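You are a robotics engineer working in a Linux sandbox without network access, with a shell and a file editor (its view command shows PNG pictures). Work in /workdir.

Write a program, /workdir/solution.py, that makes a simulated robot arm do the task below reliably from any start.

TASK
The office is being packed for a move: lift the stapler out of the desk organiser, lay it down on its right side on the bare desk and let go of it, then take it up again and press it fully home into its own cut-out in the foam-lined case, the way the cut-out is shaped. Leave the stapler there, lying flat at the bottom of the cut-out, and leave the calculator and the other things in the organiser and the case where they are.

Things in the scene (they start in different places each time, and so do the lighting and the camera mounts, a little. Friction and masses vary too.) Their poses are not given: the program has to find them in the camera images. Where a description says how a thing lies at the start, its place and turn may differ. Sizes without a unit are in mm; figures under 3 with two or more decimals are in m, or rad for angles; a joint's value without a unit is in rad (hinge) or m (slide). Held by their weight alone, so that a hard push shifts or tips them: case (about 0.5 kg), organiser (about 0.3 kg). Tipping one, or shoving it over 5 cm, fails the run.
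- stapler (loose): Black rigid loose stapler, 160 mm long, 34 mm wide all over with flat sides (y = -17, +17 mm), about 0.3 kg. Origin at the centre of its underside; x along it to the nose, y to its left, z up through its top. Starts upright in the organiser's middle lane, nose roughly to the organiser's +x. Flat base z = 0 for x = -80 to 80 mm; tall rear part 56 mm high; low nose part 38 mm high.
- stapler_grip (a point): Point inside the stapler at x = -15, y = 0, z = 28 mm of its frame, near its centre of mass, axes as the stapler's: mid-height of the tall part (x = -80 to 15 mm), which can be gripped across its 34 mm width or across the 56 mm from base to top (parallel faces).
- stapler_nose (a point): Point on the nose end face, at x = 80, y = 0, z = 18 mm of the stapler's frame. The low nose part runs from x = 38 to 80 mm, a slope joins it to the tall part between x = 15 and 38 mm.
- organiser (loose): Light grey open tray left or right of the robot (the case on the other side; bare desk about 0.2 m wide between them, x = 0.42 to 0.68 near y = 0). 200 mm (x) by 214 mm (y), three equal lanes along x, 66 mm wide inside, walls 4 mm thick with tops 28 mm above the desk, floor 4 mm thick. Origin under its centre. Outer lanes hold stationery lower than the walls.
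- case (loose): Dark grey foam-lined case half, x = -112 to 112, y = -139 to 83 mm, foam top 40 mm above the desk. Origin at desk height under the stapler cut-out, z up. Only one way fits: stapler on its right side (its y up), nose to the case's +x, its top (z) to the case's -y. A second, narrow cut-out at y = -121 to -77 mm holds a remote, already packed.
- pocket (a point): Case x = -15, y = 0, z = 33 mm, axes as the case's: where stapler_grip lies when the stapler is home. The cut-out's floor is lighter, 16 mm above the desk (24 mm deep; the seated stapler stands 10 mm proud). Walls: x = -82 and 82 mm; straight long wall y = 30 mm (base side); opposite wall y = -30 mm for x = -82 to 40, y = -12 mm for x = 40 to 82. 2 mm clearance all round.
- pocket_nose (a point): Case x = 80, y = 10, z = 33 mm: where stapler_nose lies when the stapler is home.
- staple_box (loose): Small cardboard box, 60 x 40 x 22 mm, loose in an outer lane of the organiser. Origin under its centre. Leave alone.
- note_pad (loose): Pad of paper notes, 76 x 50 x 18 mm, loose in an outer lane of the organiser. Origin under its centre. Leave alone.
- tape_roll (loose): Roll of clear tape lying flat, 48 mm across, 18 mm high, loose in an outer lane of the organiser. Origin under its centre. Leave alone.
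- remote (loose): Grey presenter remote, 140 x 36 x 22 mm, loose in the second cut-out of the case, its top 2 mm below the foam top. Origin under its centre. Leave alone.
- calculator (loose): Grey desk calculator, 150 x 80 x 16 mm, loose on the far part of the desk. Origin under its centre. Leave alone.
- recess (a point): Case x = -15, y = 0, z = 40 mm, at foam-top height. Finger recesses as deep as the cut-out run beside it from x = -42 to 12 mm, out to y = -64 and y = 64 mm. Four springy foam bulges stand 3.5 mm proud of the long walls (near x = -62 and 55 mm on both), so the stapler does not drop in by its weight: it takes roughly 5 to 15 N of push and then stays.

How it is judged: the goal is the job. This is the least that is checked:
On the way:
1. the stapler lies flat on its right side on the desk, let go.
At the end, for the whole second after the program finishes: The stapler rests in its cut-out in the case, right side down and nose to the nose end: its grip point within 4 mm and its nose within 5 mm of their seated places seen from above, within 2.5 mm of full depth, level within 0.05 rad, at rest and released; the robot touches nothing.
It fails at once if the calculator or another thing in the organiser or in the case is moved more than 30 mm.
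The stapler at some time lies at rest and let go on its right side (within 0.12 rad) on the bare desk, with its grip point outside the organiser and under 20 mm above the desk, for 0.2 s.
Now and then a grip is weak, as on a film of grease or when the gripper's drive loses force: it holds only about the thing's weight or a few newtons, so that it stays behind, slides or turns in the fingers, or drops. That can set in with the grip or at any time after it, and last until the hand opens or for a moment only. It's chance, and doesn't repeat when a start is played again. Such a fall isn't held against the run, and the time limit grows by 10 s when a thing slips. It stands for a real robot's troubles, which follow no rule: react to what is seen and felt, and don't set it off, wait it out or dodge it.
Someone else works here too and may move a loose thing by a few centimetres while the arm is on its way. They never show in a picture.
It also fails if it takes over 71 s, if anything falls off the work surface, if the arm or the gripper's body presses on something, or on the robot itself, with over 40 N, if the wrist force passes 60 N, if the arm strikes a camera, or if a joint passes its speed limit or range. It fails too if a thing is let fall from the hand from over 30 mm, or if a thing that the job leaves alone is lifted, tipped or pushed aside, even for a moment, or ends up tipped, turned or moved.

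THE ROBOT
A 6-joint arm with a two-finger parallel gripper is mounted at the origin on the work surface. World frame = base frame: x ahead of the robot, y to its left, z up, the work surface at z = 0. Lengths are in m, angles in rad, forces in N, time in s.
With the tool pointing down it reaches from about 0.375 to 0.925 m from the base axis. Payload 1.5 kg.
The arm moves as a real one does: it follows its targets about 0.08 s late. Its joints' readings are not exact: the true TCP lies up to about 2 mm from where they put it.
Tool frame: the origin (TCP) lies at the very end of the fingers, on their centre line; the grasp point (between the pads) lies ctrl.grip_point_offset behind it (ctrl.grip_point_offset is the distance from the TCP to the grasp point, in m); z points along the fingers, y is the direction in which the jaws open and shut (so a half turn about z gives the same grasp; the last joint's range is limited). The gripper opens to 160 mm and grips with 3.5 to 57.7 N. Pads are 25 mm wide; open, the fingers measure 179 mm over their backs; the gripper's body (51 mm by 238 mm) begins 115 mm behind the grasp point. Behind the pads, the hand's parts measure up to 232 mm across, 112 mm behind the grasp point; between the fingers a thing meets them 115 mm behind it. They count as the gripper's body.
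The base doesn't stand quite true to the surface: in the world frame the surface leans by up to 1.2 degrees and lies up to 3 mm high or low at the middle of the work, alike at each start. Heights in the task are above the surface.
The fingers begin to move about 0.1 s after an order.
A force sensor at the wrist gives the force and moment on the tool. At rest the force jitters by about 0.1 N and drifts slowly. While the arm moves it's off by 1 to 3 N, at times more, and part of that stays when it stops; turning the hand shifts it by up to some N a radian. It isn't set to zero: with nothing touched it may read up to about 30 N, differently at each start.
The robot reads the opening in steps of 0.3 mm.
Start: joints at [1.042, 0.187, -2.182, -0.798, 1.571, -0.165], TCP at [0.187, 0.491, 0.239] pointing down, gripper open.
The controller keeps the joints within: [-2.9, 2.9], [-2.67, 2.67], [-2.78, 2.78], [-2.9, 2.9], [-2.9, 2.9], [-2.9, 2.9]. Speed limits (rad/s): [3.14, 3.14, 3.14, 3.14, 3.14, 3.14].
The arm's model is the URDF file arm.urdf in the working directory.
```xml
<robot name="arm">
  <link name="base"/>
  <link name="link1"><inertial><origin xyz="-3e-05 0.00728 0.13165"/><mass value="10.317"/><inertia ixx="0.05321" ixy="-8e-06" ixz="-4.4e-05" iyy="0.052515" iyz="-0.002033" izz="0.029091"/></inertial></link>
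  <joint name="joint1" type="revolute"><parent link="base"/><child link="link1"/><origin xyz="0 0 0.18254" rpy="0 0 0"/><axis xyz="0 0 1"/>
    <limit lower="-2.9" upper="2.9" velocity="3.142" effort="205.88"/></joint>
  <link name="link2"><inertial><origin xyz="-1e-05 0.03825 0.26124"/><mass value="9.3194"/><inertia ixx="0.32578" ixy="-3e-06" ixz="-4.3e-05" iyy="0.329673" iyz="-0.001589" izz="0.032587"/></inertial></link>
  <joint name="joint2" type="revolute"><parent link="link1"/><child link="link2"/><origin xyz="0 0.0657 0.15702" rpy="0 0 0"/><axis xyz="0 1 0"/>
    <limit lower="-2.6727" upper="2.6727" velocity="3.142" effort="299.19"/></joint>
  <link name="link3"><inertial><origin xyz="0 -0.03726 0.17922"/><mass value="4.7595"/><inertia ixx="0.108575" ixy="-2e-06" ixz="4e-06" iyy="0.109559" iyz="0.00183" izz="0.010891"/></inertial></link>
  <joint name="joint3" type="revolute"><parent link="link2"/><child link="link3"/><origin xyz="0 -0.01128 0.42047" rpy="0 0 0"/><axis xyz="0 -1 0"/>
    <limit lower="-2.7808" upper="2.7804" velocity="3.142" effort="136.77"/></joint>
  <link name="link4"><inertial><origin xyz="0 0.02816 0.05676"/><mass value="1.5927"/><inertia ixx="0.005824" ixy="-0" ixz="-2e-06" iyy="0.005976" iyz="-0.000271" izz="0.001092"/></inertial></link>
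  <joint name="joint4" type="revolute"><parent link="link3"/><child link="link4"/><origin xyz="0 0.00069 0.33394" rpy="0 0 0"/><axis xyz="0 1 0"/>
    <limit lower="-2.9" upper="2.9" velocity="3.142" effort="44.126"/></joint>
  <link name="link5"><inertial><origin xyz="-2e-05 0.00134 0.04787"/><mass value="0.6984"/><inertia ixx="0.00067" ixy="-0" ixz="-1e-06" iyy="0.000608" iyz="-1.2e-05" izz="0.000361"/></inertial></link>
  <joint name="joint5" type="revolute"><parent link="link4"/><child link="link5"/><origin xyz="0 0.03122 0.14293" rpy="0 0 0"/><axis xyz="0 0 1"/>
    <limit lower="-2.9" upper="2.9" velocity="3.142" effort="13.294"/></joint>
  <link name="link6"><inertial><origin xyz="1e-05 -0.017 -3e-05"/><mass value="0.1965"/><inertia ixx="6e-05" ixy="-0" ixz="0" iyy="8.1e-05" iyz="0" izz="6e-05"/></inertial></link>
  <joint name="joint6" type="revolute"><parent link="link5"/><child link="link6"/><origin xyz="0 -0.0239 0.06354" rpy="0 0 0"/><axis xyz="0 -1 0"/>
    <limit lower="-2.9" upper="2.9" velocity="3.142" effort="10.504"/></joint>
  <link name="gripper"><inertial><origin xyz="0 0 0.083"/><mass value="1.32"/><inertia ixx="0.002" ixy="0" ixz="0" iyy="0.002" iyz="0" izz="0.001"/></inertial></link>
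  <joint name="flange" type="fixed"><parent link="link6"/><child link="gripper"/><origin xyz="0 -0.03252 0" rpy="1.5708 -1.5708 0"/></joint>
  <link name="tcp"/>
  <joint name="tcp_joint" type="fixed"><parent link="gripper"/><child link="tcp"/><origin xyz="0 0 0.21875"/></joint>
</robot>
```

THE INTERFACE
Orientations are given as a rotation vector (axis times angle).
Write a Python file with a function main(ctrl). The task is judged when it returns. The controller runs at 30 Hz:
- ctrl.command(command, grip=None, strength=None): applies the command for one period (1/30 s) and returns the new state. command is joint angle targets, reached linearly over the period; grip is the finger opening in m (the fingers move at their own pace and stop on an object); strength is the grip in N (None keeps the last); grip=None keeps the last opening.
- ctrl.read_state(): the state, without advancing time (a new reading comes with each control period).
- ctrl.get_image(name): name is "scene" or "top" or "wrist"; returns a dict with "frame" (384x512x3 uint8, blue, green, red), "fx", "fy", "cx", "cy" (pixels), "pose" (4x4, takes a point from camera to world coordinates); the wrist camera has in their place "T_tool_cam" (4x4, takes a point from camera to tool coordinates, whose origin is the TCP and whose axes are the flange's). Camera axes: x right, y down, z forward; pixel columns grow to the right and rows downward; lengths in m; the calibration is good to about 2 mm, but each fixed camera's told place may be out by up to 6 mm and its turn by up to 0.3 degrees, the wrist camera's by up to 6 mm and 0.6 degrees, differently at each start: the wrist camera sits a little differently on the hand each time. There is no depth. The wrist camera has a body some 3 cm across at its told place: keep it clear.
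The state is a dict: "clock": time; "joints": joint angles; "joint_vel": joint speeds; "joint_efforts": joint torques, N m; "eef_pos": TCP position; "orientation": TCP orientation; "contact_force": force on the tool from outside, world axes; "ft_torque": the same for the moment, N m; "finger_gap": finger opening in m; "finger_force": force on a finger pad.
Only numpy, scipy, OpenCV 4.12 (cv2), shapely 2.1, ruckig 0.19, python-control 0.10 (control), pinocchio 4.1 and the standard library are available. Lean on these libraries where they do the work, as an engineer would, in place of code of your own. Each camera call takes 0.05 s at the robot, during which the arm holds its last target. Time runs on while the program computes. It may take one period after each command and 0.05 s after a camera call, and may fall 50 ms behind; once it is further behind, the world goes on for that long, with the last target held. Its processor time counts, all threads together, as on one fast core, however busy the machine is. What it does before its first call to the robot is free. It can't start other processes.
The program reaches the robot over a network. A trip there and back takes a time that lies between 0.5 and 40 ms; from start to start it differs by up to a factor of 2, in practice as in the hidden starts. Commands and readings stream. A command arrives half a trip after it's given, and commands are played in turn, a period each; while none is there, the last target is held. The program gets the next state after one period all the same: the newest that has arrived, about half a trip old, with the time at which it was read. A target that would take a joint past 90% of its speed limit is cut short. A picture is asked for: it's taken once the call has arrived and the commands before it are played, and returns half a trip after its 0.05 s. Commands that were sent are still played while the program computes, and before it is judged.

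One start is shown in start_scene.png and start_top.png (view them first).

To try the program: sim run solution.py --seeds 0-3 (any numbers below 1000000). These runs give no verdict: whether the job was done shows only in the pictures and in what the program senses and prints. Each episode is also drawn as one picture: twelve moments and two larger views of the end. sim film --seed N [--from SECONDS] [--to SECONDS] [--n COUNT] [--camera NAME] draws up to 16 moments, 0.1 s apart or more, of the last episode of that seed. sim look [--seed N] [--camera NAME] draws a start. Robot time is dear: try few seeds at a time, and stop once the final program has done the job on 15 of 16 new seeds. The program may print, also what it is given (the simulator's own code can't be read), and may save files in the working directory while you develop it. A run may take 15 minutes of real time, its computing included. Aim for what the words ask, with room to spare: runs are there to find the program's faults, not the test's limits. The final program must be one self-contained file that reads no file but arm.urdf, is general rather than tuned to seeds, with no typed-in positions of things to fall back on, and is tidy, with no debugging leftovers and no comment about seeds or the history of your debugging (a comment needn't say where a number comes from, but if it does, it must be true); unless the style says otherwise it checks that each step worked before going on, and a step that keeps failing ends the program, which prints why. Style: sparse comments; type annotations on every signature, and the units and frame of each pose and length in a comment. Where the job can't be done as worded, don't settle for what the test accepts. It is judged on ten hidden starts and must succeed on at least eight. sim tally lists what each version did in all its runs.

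```bash
cd /workdir; ls -la; cat arm.urdf | head -5; sim --help; nproc
```

View /workdir/start_scene.png

View /workdir/start_top.png

```text
total 544
drwxr-xr-x  3 agent agent   4096 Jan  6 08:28 .
drwxr-xr-x 23 root  root    4096 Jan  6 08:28 ..
-rw-r--r--  1 agent agent   3054 Jan  1  1970 arm.urdf
drwxr-xr-x  2 agent agent   4096 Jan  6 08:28 pics
-rw-r--r--  1 agent agent 277545 Jan  1  1970 start_scene.png
-rw-r--r--  1 agent agent 261420 Jan  1  1970 start_top.png
<robot name="arm">
  <link name="base"/>
  <link name="link1"><inertial><origin xyz="-3e-05 0.00728 0.13165"/><mass value="10.317"/><inertia ixx="0.05321" ixy="-8e-06" ixz="-4.4e-05" iyy="0.052515" iyz="-0.002033" izz="0.029091"/></inertial></link>
  <joint name="joint1" type="revolute"><parent link="base"/><child link="link1"/><origin xyz="0 0 0.18254" rpy="0 0 0"/><axis xyz="0 0 1"/>
    <limit lower="-2.9" upper="2.9" velocity="3.142" effort="205.88"/></joint>
usage: sim [-h] {run,look,film,tally} ...

positional arguments:
  {run,look,film,tally}

options:
  -h, --help            show this help message and exit
4
```

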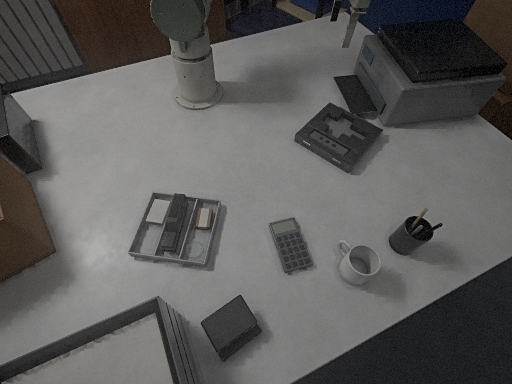

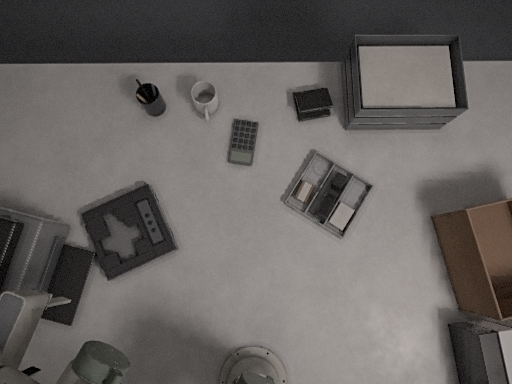

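```bash
cd /workdir; for c in run look film tally; do sim $c --help; done; ls pics; for s in 1 2 3 4 5 6; do sim look --seed $s --camera top; done; sim look --seed 1 --camera wrist; ls pics; python3 -c "import cv2,scipy,pinocchio,ruckig;print('ok')"; python3 -c "import matplotlib"
```

```text
usage: sim run [-h] [--seeds SEEDS] [--film] program

positional arguments:
  program

options:
  -h, --help     show this help message and exit
  --seeds SEEDS
  --film
usage: sim look [-h] [--seed SEED] [--camera CAMERA]

options:
  -h, --help       show this help message and exit
  --seed SEED
  --camera CAMERA
usage: sim film [-h] [--seed SEED] [--from START] [--to STOP] [--n N]
                [--camera CAMERA]

options:
  -h, --help       show this help message and exit
  --seed SEED
  --from START
  --to STOP
  --n N
  --camera CAMERA
usage: sim tally [-h] [program]

positional arguments:
  program

options:
  -h, --help  show this help message and exit
picture: /workdir/pics/look_1.png
picture: /workdir/pics/look_2.png
picture: /workdir/pics/look_3.png
picture: /workdir/pics/look_4.png
picture: /workdir/pics/look_5.png
picture: /workdir/pics/look_6.png
picture: /workdir/pics/look_7.png
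look_1.png
look_2.png
look_3.png
look_4.png
look_5.png
look_6.png
look_7.png
ok
```

```bash
cd /workdir; python3 -c "
import cv2,numpy as np
I=[cv2.imread(f'pics/look_{i}.png') for i in range(1,8)]
print([i.shape for i in I])
I=[cv2.resize(i,(512,384)) for i in I]
I+= [I[0]*0]*2
cv2.imwrite('m.png',np.vstack([np.hstack(I[k:k+3]) for k in (0,3,6)]))"
```

View /workdir/m.png

```text
[(384, 512, 3), (384, 512, 3), (384, 512, 3), (384, 512, 3), (384, 512, 3), (384, 512, 3), (384, 512, 3)]
```

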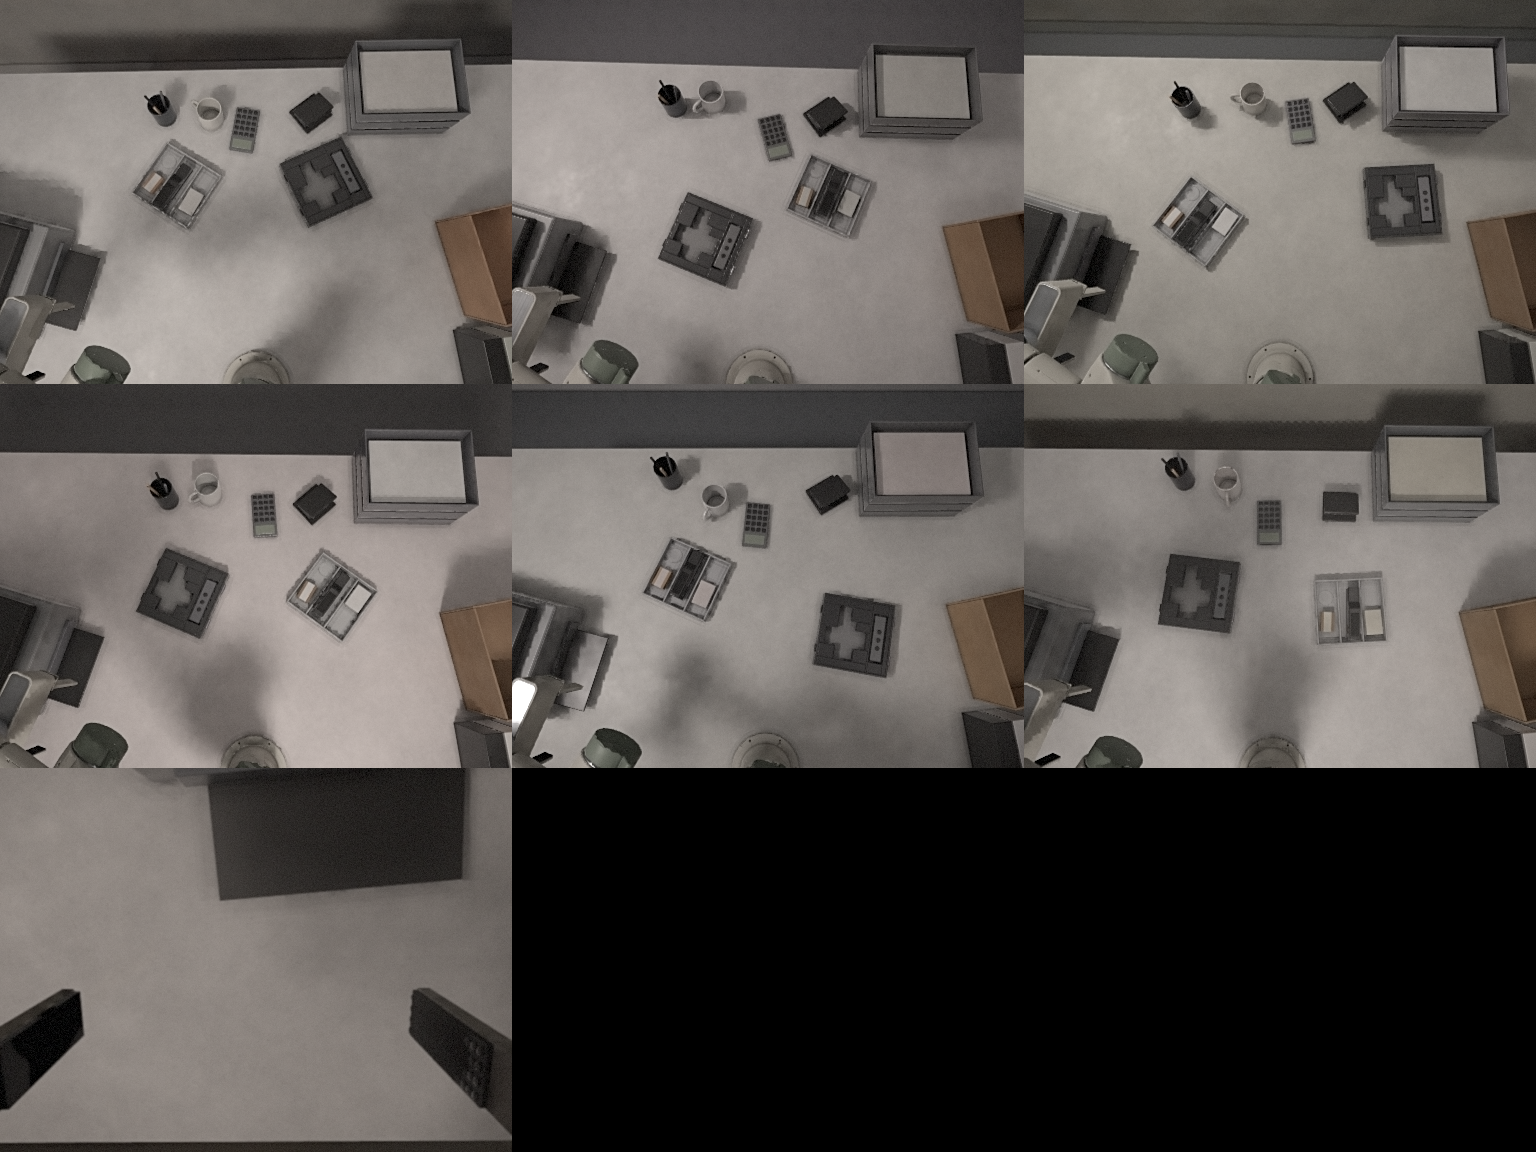

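```bash
cd /workdir; mkdir -p dev data; cat > dev/probe.py <<'E'
import numpy as np, pickle, os, sys
def main(ctrl):
    np.set_printoptions(precision=4,suppress=True)
    s=ctrl.read_state(); print(s); print(ctrl.grip_point_offset, [a for a in dir(ctrl) if not a.startswith('_')], os.getcwd())
    out={}
    for n in ('top','scene','wrist'):
        im=ctrl.get_image(n); out[n]=im
        print(n,{k:v for k,v in im.items() if k!='frame'}, ctrl.read_state()['clock'])
    q=np.array(s['joints']); W=[]
    for g in (0.1,0.056,0.034,0.0):
        for i in range(24):
            s=ctrl.command(q,grip=g,strength=40)
            if i%3==0: print(round(s['clock'],2),s['finger_gap'],s['finger_force'],s['contact_force'])
        W.append(ctrl.get_image('wrist'))
    out['W']=W
    pickle.dump(out,open('data/probe.pkl','wb'))
E
sim run dev/probe.py --seeds 1; ls data pics
```

```text
seed 1: ran (5.11 s)
  peaks (forces smoothed over 0.04 s; joint_speed as a share of its limit): {'wrist_N': 1.84, 'joint_speed': 0.03}
  printed:
    {'clock': 0.0, 'joints': array([ 1.0417,  0.1871, -2.1896, -0.7919,  1.5708, -0.1652]), 'joint_vel': array([-0.0005,  0.0007, -0.0016,  0.0013,  0.0006,  0.0009]), 'joint_efforts': array([  0.2823, -35.2969,  19.4317,  -4.9754,   0.0142,   0.0135]), 'eef_pos': array([0.1839, 0.4856, 0.2338]), 'orientation': array([ 2.5818,  1.7795, -0.0198]), 'contact_force': array([ 1.3996, -8.7708, -3.9981]), 'ft_torque': array([-0.0922,  0.0377, -0.1036]), 'finger_force': 0.0, 'finger_gap': 0.159929}
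    0.0115 ['Unreachable', 'command', 'get_image', 'grip_point_offset', 'read_state'] /workdir
    top {'fx': 375.27470123195684, 'fy': 375.27470123195684, 'cx': 258.3465188822274, 'cy': 191.28693787497872, 'pose': array([[-0.0201, -0.9813,  0.1912,  0.3487],
           [-0.9997,  0.0229,  0.0126, -0.0278],
           [-0.0167, -0.1909, -0.9815,  1.2027],
           [ 0.    ,  0.    ,  0.    ,  1.    ]])} 0.0667
    scene {'fx': 284.1381827375195, 'fy': 284.1381827375195, 'cx': 252.50690656447105, 'cy': 190.45479789505683, 'pose': array([[ 0.4925,  0.7467, -0.447 ,  0.9417],
           [ 0.8701, -0.4102,  0.2734, -0.2355],
           [ 0.0208, -0.5236, -0.8517,  0.7668],
           [ 0.    ,  0.    ,  0.    ,  1.    ]])} 0.1583
    wrist {'fx': 422.906977802566, 'fy': 422.906977802566, 'cx': 253.10720714687315, 'cy': 191.2272234262895, 'T_tool_cam': array([[-0.0006, -0.9773, -0.2119,  0.0673],
           [ 1.    , -0.0006, -0.0002, -0.0009],
           [ 0.0001, -0.2119,  0.9773, -0.1981],
           [ 0.    ,  0.    ,  0.    ,  1.    ]])} 0.2417
    0.28 0.159929 0.0 [ 1.3315 -8.8352 -4.1795]
    0.38 0.159929 0.0 [ 1.5994 -8.1862 -2.9395]
    0.47 0.147312 0.0 [ 1.2039 -9.0872 -5.3564]
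    0.57 0.128216 0.0 [ 1.2337 -8.5315 -3.7238]
    0.68 0.108097 0.0 [ 1.0853 -8.6487 -4.1337]
    0.78 0.100936 0.0 [ 1.4118 -8.7357 -4.4657]
    0.88 0.100254 0.0 [ 1.3075 -8.7914 -4.1037]
    0.97 0.099913 0.0 [ 1.2618 -8.7112 -4.1958]
    1.17 0.099913 0.0 [ 1.2236 -8.6807 -4.1048]
    1.27 0.099913 0.0 [ 1.2979 -8.7672 -3.9242]
    1.37 0.087296 0.0 [ 1.2394 -8.7841 -3.9478]
    1.47 0.0682 0.0 [ 1.3397 -8.702  -4.018 ]
    1.57 0.057629 0.0 [ 1.3222 -8.7474 -4.0996]
    1.67 0.056265 0.0 [ 1.3516 -8.7269 -3.9984]
    1.77 0.055924 0.0 [ 1.3657 -8.7356 -4.0126]
    1.87 0.055924 0.0 [ 1.2336 -8.6674 -3.9818]
    2.05 0.055924 0.0 [ 1.3308 -8.6409 -3.9327]
    2.15 0.055924 0.0 [ 1.2709 -8.7126 -4.0745]
    2.25 0.043307 0.0 [ 1.3161 -8.8049 -4.0763]
    2.35 0.035123 0.0 [ 1.3327 -8.7607 -4.0671]
    2.45 0.0341 0.0 [ 1.3016 -8.7322 -4.0576]
    2.55 0.0341 0.0 [ 1.2797 -8.7266 -4.0809]
    2.65 0.0341 0.0 [ 1.2616 -8.6647 -4.0404]
    2.75 0.0341 0.0 [ 1.3553 -8.7639 -4.0975]
    2.94 0.0341 0.0 [ 1.1837 -8.7281 -4.0768]
    3.04 0.0341 0.0 [ 1.241  -8.7569 -4.1536]
    3.14 0.021483 0.0 [ 1.3007 -8.7331 -4.1236]
    3.24 0.004433 0.0 [ 1.2342 -8.7238 -4.0056]
    3.34 0.000682 0.0 [ 1.2921 -8.6488 -4.1332]
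    3.44 0.000341 0.0 [ 1.2576 -8.7164 -4.092 ]
    3.54 0.000341 0.0 [ 1.251  -8.7129 -4.171 ]
    3.64 0.000341 0.0 [ 1.3601 -8.651  -4.1028]
seed 1 drawn, picture: /workdir/pics/film_1_1.png
1 run
data:
probe.pkl

pics:
film_1_1.png
look_1.png
look_2.png
look_3.png
look_4.png
look_5.png
look_6.png
look_7.png
```

```bash
cd /workdir; python3 -c "
import cv2,numpy as np,pickle
d=pickle.load(open('data/probe.pkl','rb'))
t=cv2.resize(d['top']['frame'][90:250,120:390],None,fx=5.6,fy=5.6,interpolation=cv2.INTER_CUBIC)[:,:1512]
w=np.hstack([cv2.resize(x['frame'],(504,378)) for x in d['W'][1:]])
cv2.imwrite('m.png',np.vstack([t,w]))"
```

View /workdir/m.png

View /workdir/pics/film_1_1.png

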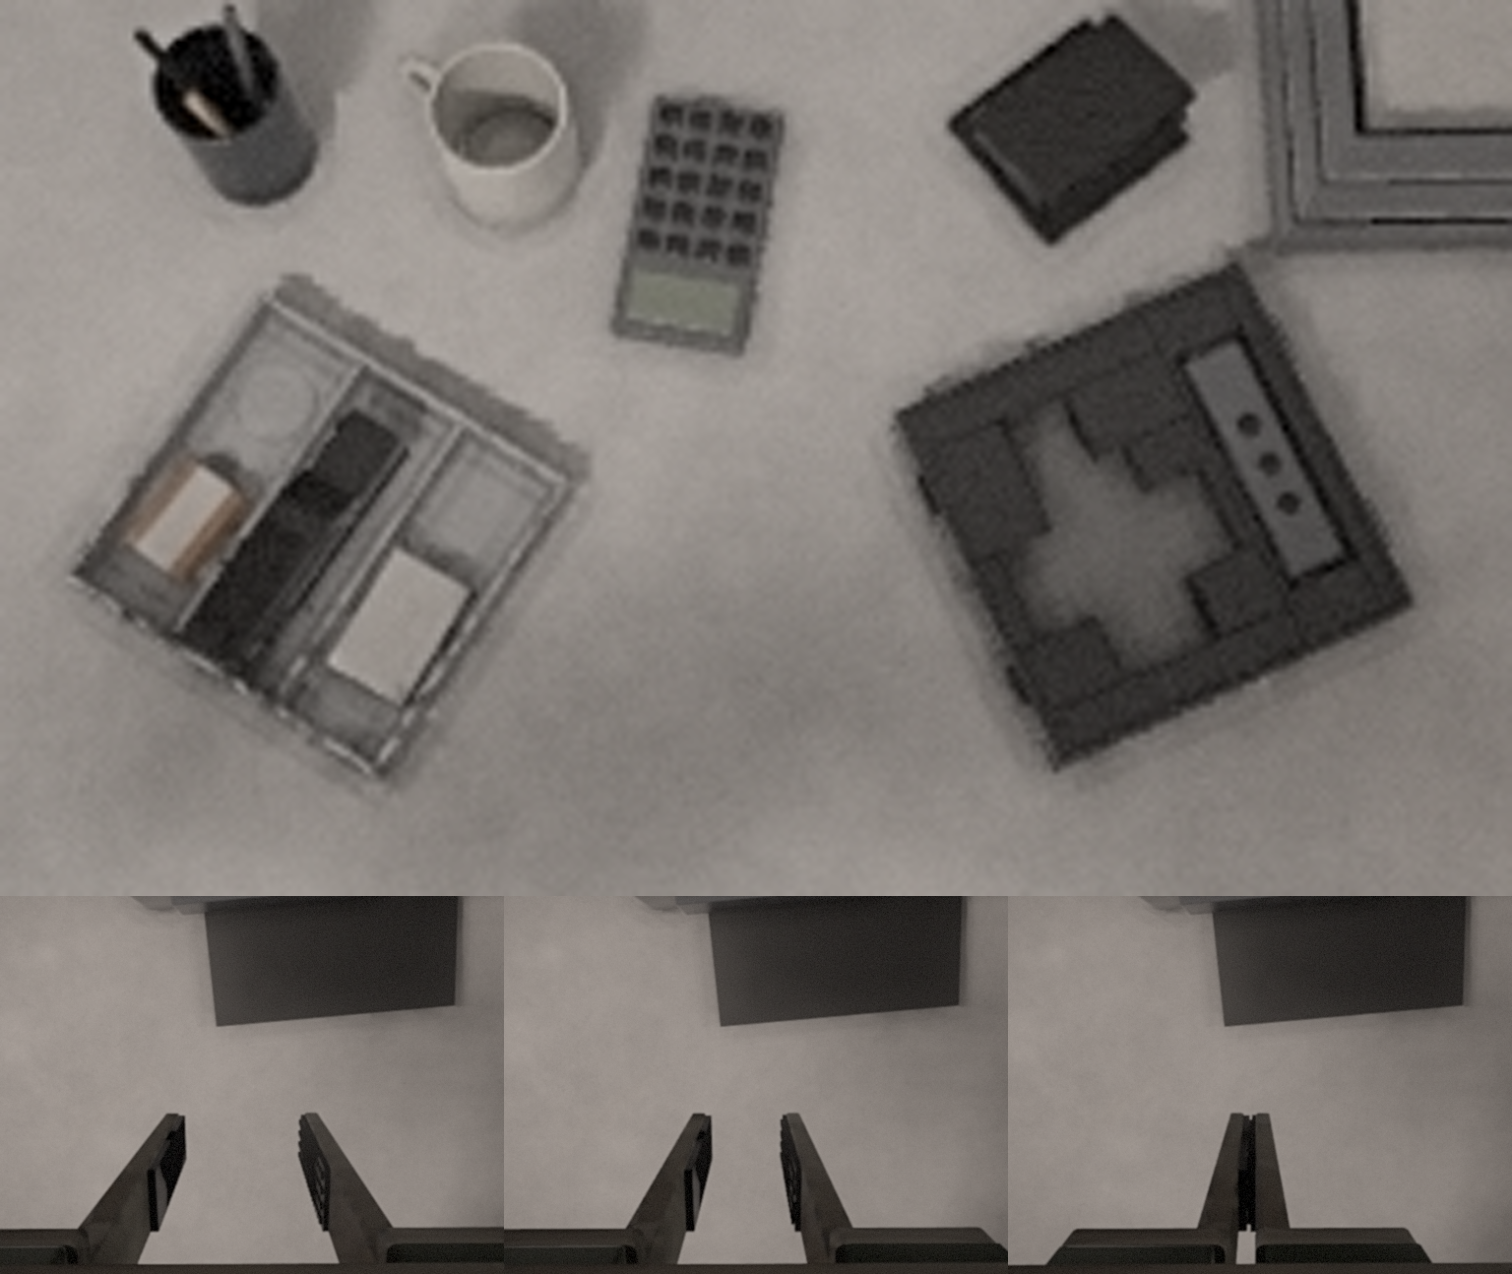

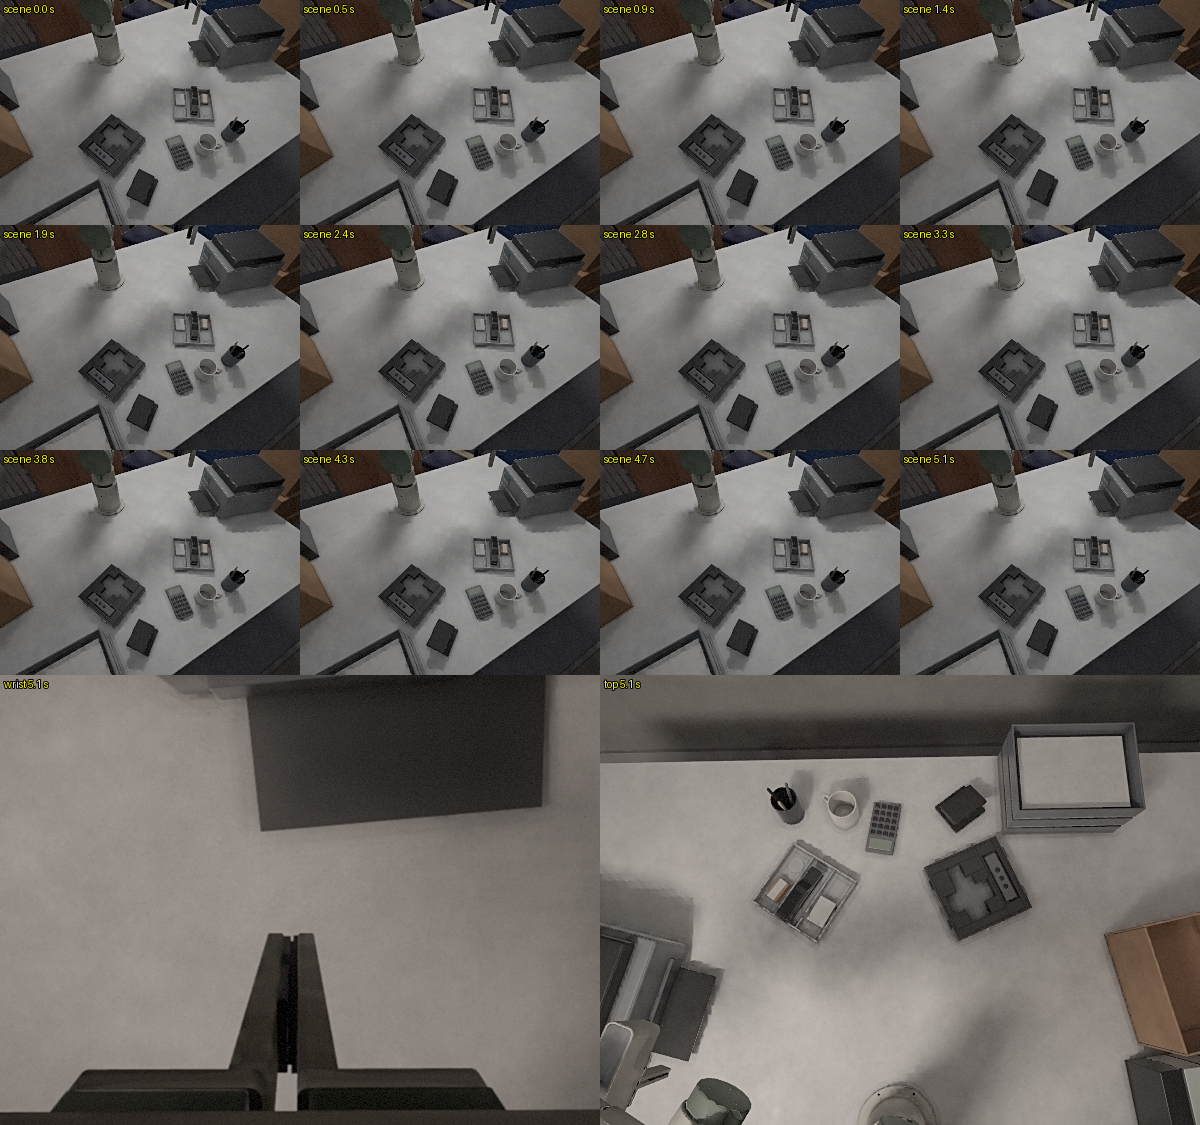

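```bash
cd /workdir; cat > dev/collect.py <<'E'
import numpy as np, pickle, cv2, pinocchio as pin, time
from scipy.spatial.transform import Rotation as Rot
M=pin.buildModelFromUrdf('arm.urdf'); D=M.createData(); F=M.getFrameId('tcp')
def fk(q):
    pin.framesForwardKinematics(M,D,np.asarray(q,float)); return D.oMf[F].homogeneous.copy()
def ik(T,q):
    q=q.copy()
    for _ in range(30):
        e=pin.log6(pin.SE3(np.linalg.inv(fk(q))@T)).vector
        if np.abs(e).max()<1e-6: break
        J=pin.computeFrameJacobian(M,D,q,F); q+=np.linalg.solve(J.T@J+1e-6*np.eye(6),J.T@e)
    return q
def down(x,y,z,yaw):
    T=np.eye(4); T[:3,:3]=Rot.from_euler('z',yaw).as_matrix()@np.diag([1,-1,-1.]); T[:3,3]=x,y,z; return T
RES=0.004
def rect(im,z):
    xs=np.arange(0.2,0.95,RES); ys=np.arange(-0.6,0.6,RES)
    X,Y=np.meshgrid(xs,ys); P=np.stack([X,Y,X*0+z],-1); T=im['pose']; C=(P-T[:3,3])@T[:3,:3]
    u=im['fx']*C[...,0]/C[...,2]+im['cx']; v=im['fy']*C[...,1]/C[...,2]+im['cy']
    g=cv2.cvtColor(im['frame'],cv2.COLOR_BGR2GRAY).astype(np.float32)
    return np.log(cv2.remap(g,u.astype(np.float32),v.astype(np.float32),cv2.INTER_LINEAR,borderMode=cv2.BORDER_REPLICATE)+10)
def box(a,b,c,d): return np.array([[a,c],[b,c],[b,d],[a,d]])*1e-3
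def match(im,z,layers,half):
    R=rect(im,z); n=int(half/RES); best=(-1,)
    for yaw in np.radians(np.arange(-180,180,5)):
        t=np.full((2*n+1,2*n+1),255,np.uint8); r=np.array([[np.cos(yaw),-np.sin(yaw)],[np.sin(yaw),np.cos(yaw)]])
        for p,v in layers: cv2.fillPoly(t,[np.round((p@r.T/RES+n)*16).astype(np.int32)],v,cv2.LINE_AA,4)
        s=cv2.matchTemplate(R,t.astype(np.float32),cv2.TM_CCOEFF_NORMED); _,m,_,l=cv2.minMaxLoc(s)
        if m>best[0]: best=(m,0.2+(l[0]+n)*RES,-0.6+(l[1]+n)*RES,yaw)
    return best
CASE=[(box(-112,112,-139,83),0),(box(-82,40,-30,30),150),(box(40,82,-12,30),150),(box(-42,12,-64,64),150),(box(-70,70,-117,-81),150)]
ST=[(box(-80,80,-17,17),0)]
def main(ctrl):
    np.set_printoptions(precision=4,suppress=True)
    s=ctrl.read_state(); q=np.array(s['joints']); log=[]
    def snap(n,tag):
        im=ctrl.get_image(n); im['s']=ctrl.read_state(); im['tag']=tag; im['q']=q.copy(); im['name']=n; log.append(im); return im
    top=snap('top','start'); snap('scene','start'); snap('wrist','start')
    c=match(top,0.04,CASE,0.17); st=match(top,0.045,ST,0.1); print(c,st)
    sy=(st[3]+np.pi/2)%np.pi-np.pi/2
    def go(T,tag,grip=None):
        nonlocal q
        q1=ik(T,q); n=int(30*max(0.7,np.abs(q1-q).max()/1.2))
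        for t in np.linspace(0,1,n): ctrl.command(q+(q1-q)*(10*t**3-15*t**4+6*t**5),grip=grip)
        q=q1; e=[]
        for i in range(14):
            s=ctrl.command(q); e.append(np.linalg.norm(s['eef_pos']-T[:3,3])*1e3)
        print(tag,np.round(e[::2],2),(s['eef_pos']-T[:3,3])*1e3,s['contact_force'],np.abs(fk(s['joints'])[:3,3]-s['eef_pos']).max())
        snap('wrist',tag)
    go(down(.45,.2,.25,0.4),'via')
    for z,dy,g in ((.16,0,.16),(.11,0,.08),(.14,1.2,.16),(.14,-1.2,.16)): go(down(st[1],st[2],z,sy+dy),'stapler',g)
    for g in (.16,.1,.056): go(down(.48,0,.15,0),'desk',g)
    for z,dy,g in ((.2,0,.16),(.14,0,.16),(.075,0,.056),(.16,1.2,.16),(.16,-1.2,.16)): go(down(c[1],c[2],z,c[3]+dy),'case',g)
    pickle.dump(dict(log=log,c=c,st=st),open('data/col_%d.pkl'%int(abs(c[1])*1000),'wb'))
if __name__=='__main__':
    d=pickle.load(open('data/probe.pkl','rb'))
    for i in range(1,7):
        im=dict(d['top'],frame=cv2.imread(f'pics/look_{i}.png')); t=time.time()
        print(np.round(match(im,.04,CASE,.17),3),np.round(match(im,.045,ST,.1),3),time.time()-t)
E
python3 dev/collect.py
```

```text
[ 0.88   0.592 -0.2    0.436] [0.786 0.6   0.26  2.531] 0.10491538047790527
[ 0.836  0.444  0.212 -0.436] [ 0.657  0.564 -0.204  2.793] 0.10100674629211426
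[ 0.864  0.536 -0.356  0.   ] [0.603 0.476 0.256 2.356] 0.10071372985839844
[ 0.88   0.544  0.252 -0.436] [ 0.716  0.516 -0.236  2.531] 0.10007977485656738
[ 0.88   0.392 -0.24  -0.175] [ 0.666  0.588  0.244 -0.524] 0.09951472282409668
[ 0.898  0.532  0.276 -0.175] [ 0.771  0.452 -0.228  3.054] 0.09829115867614746
```

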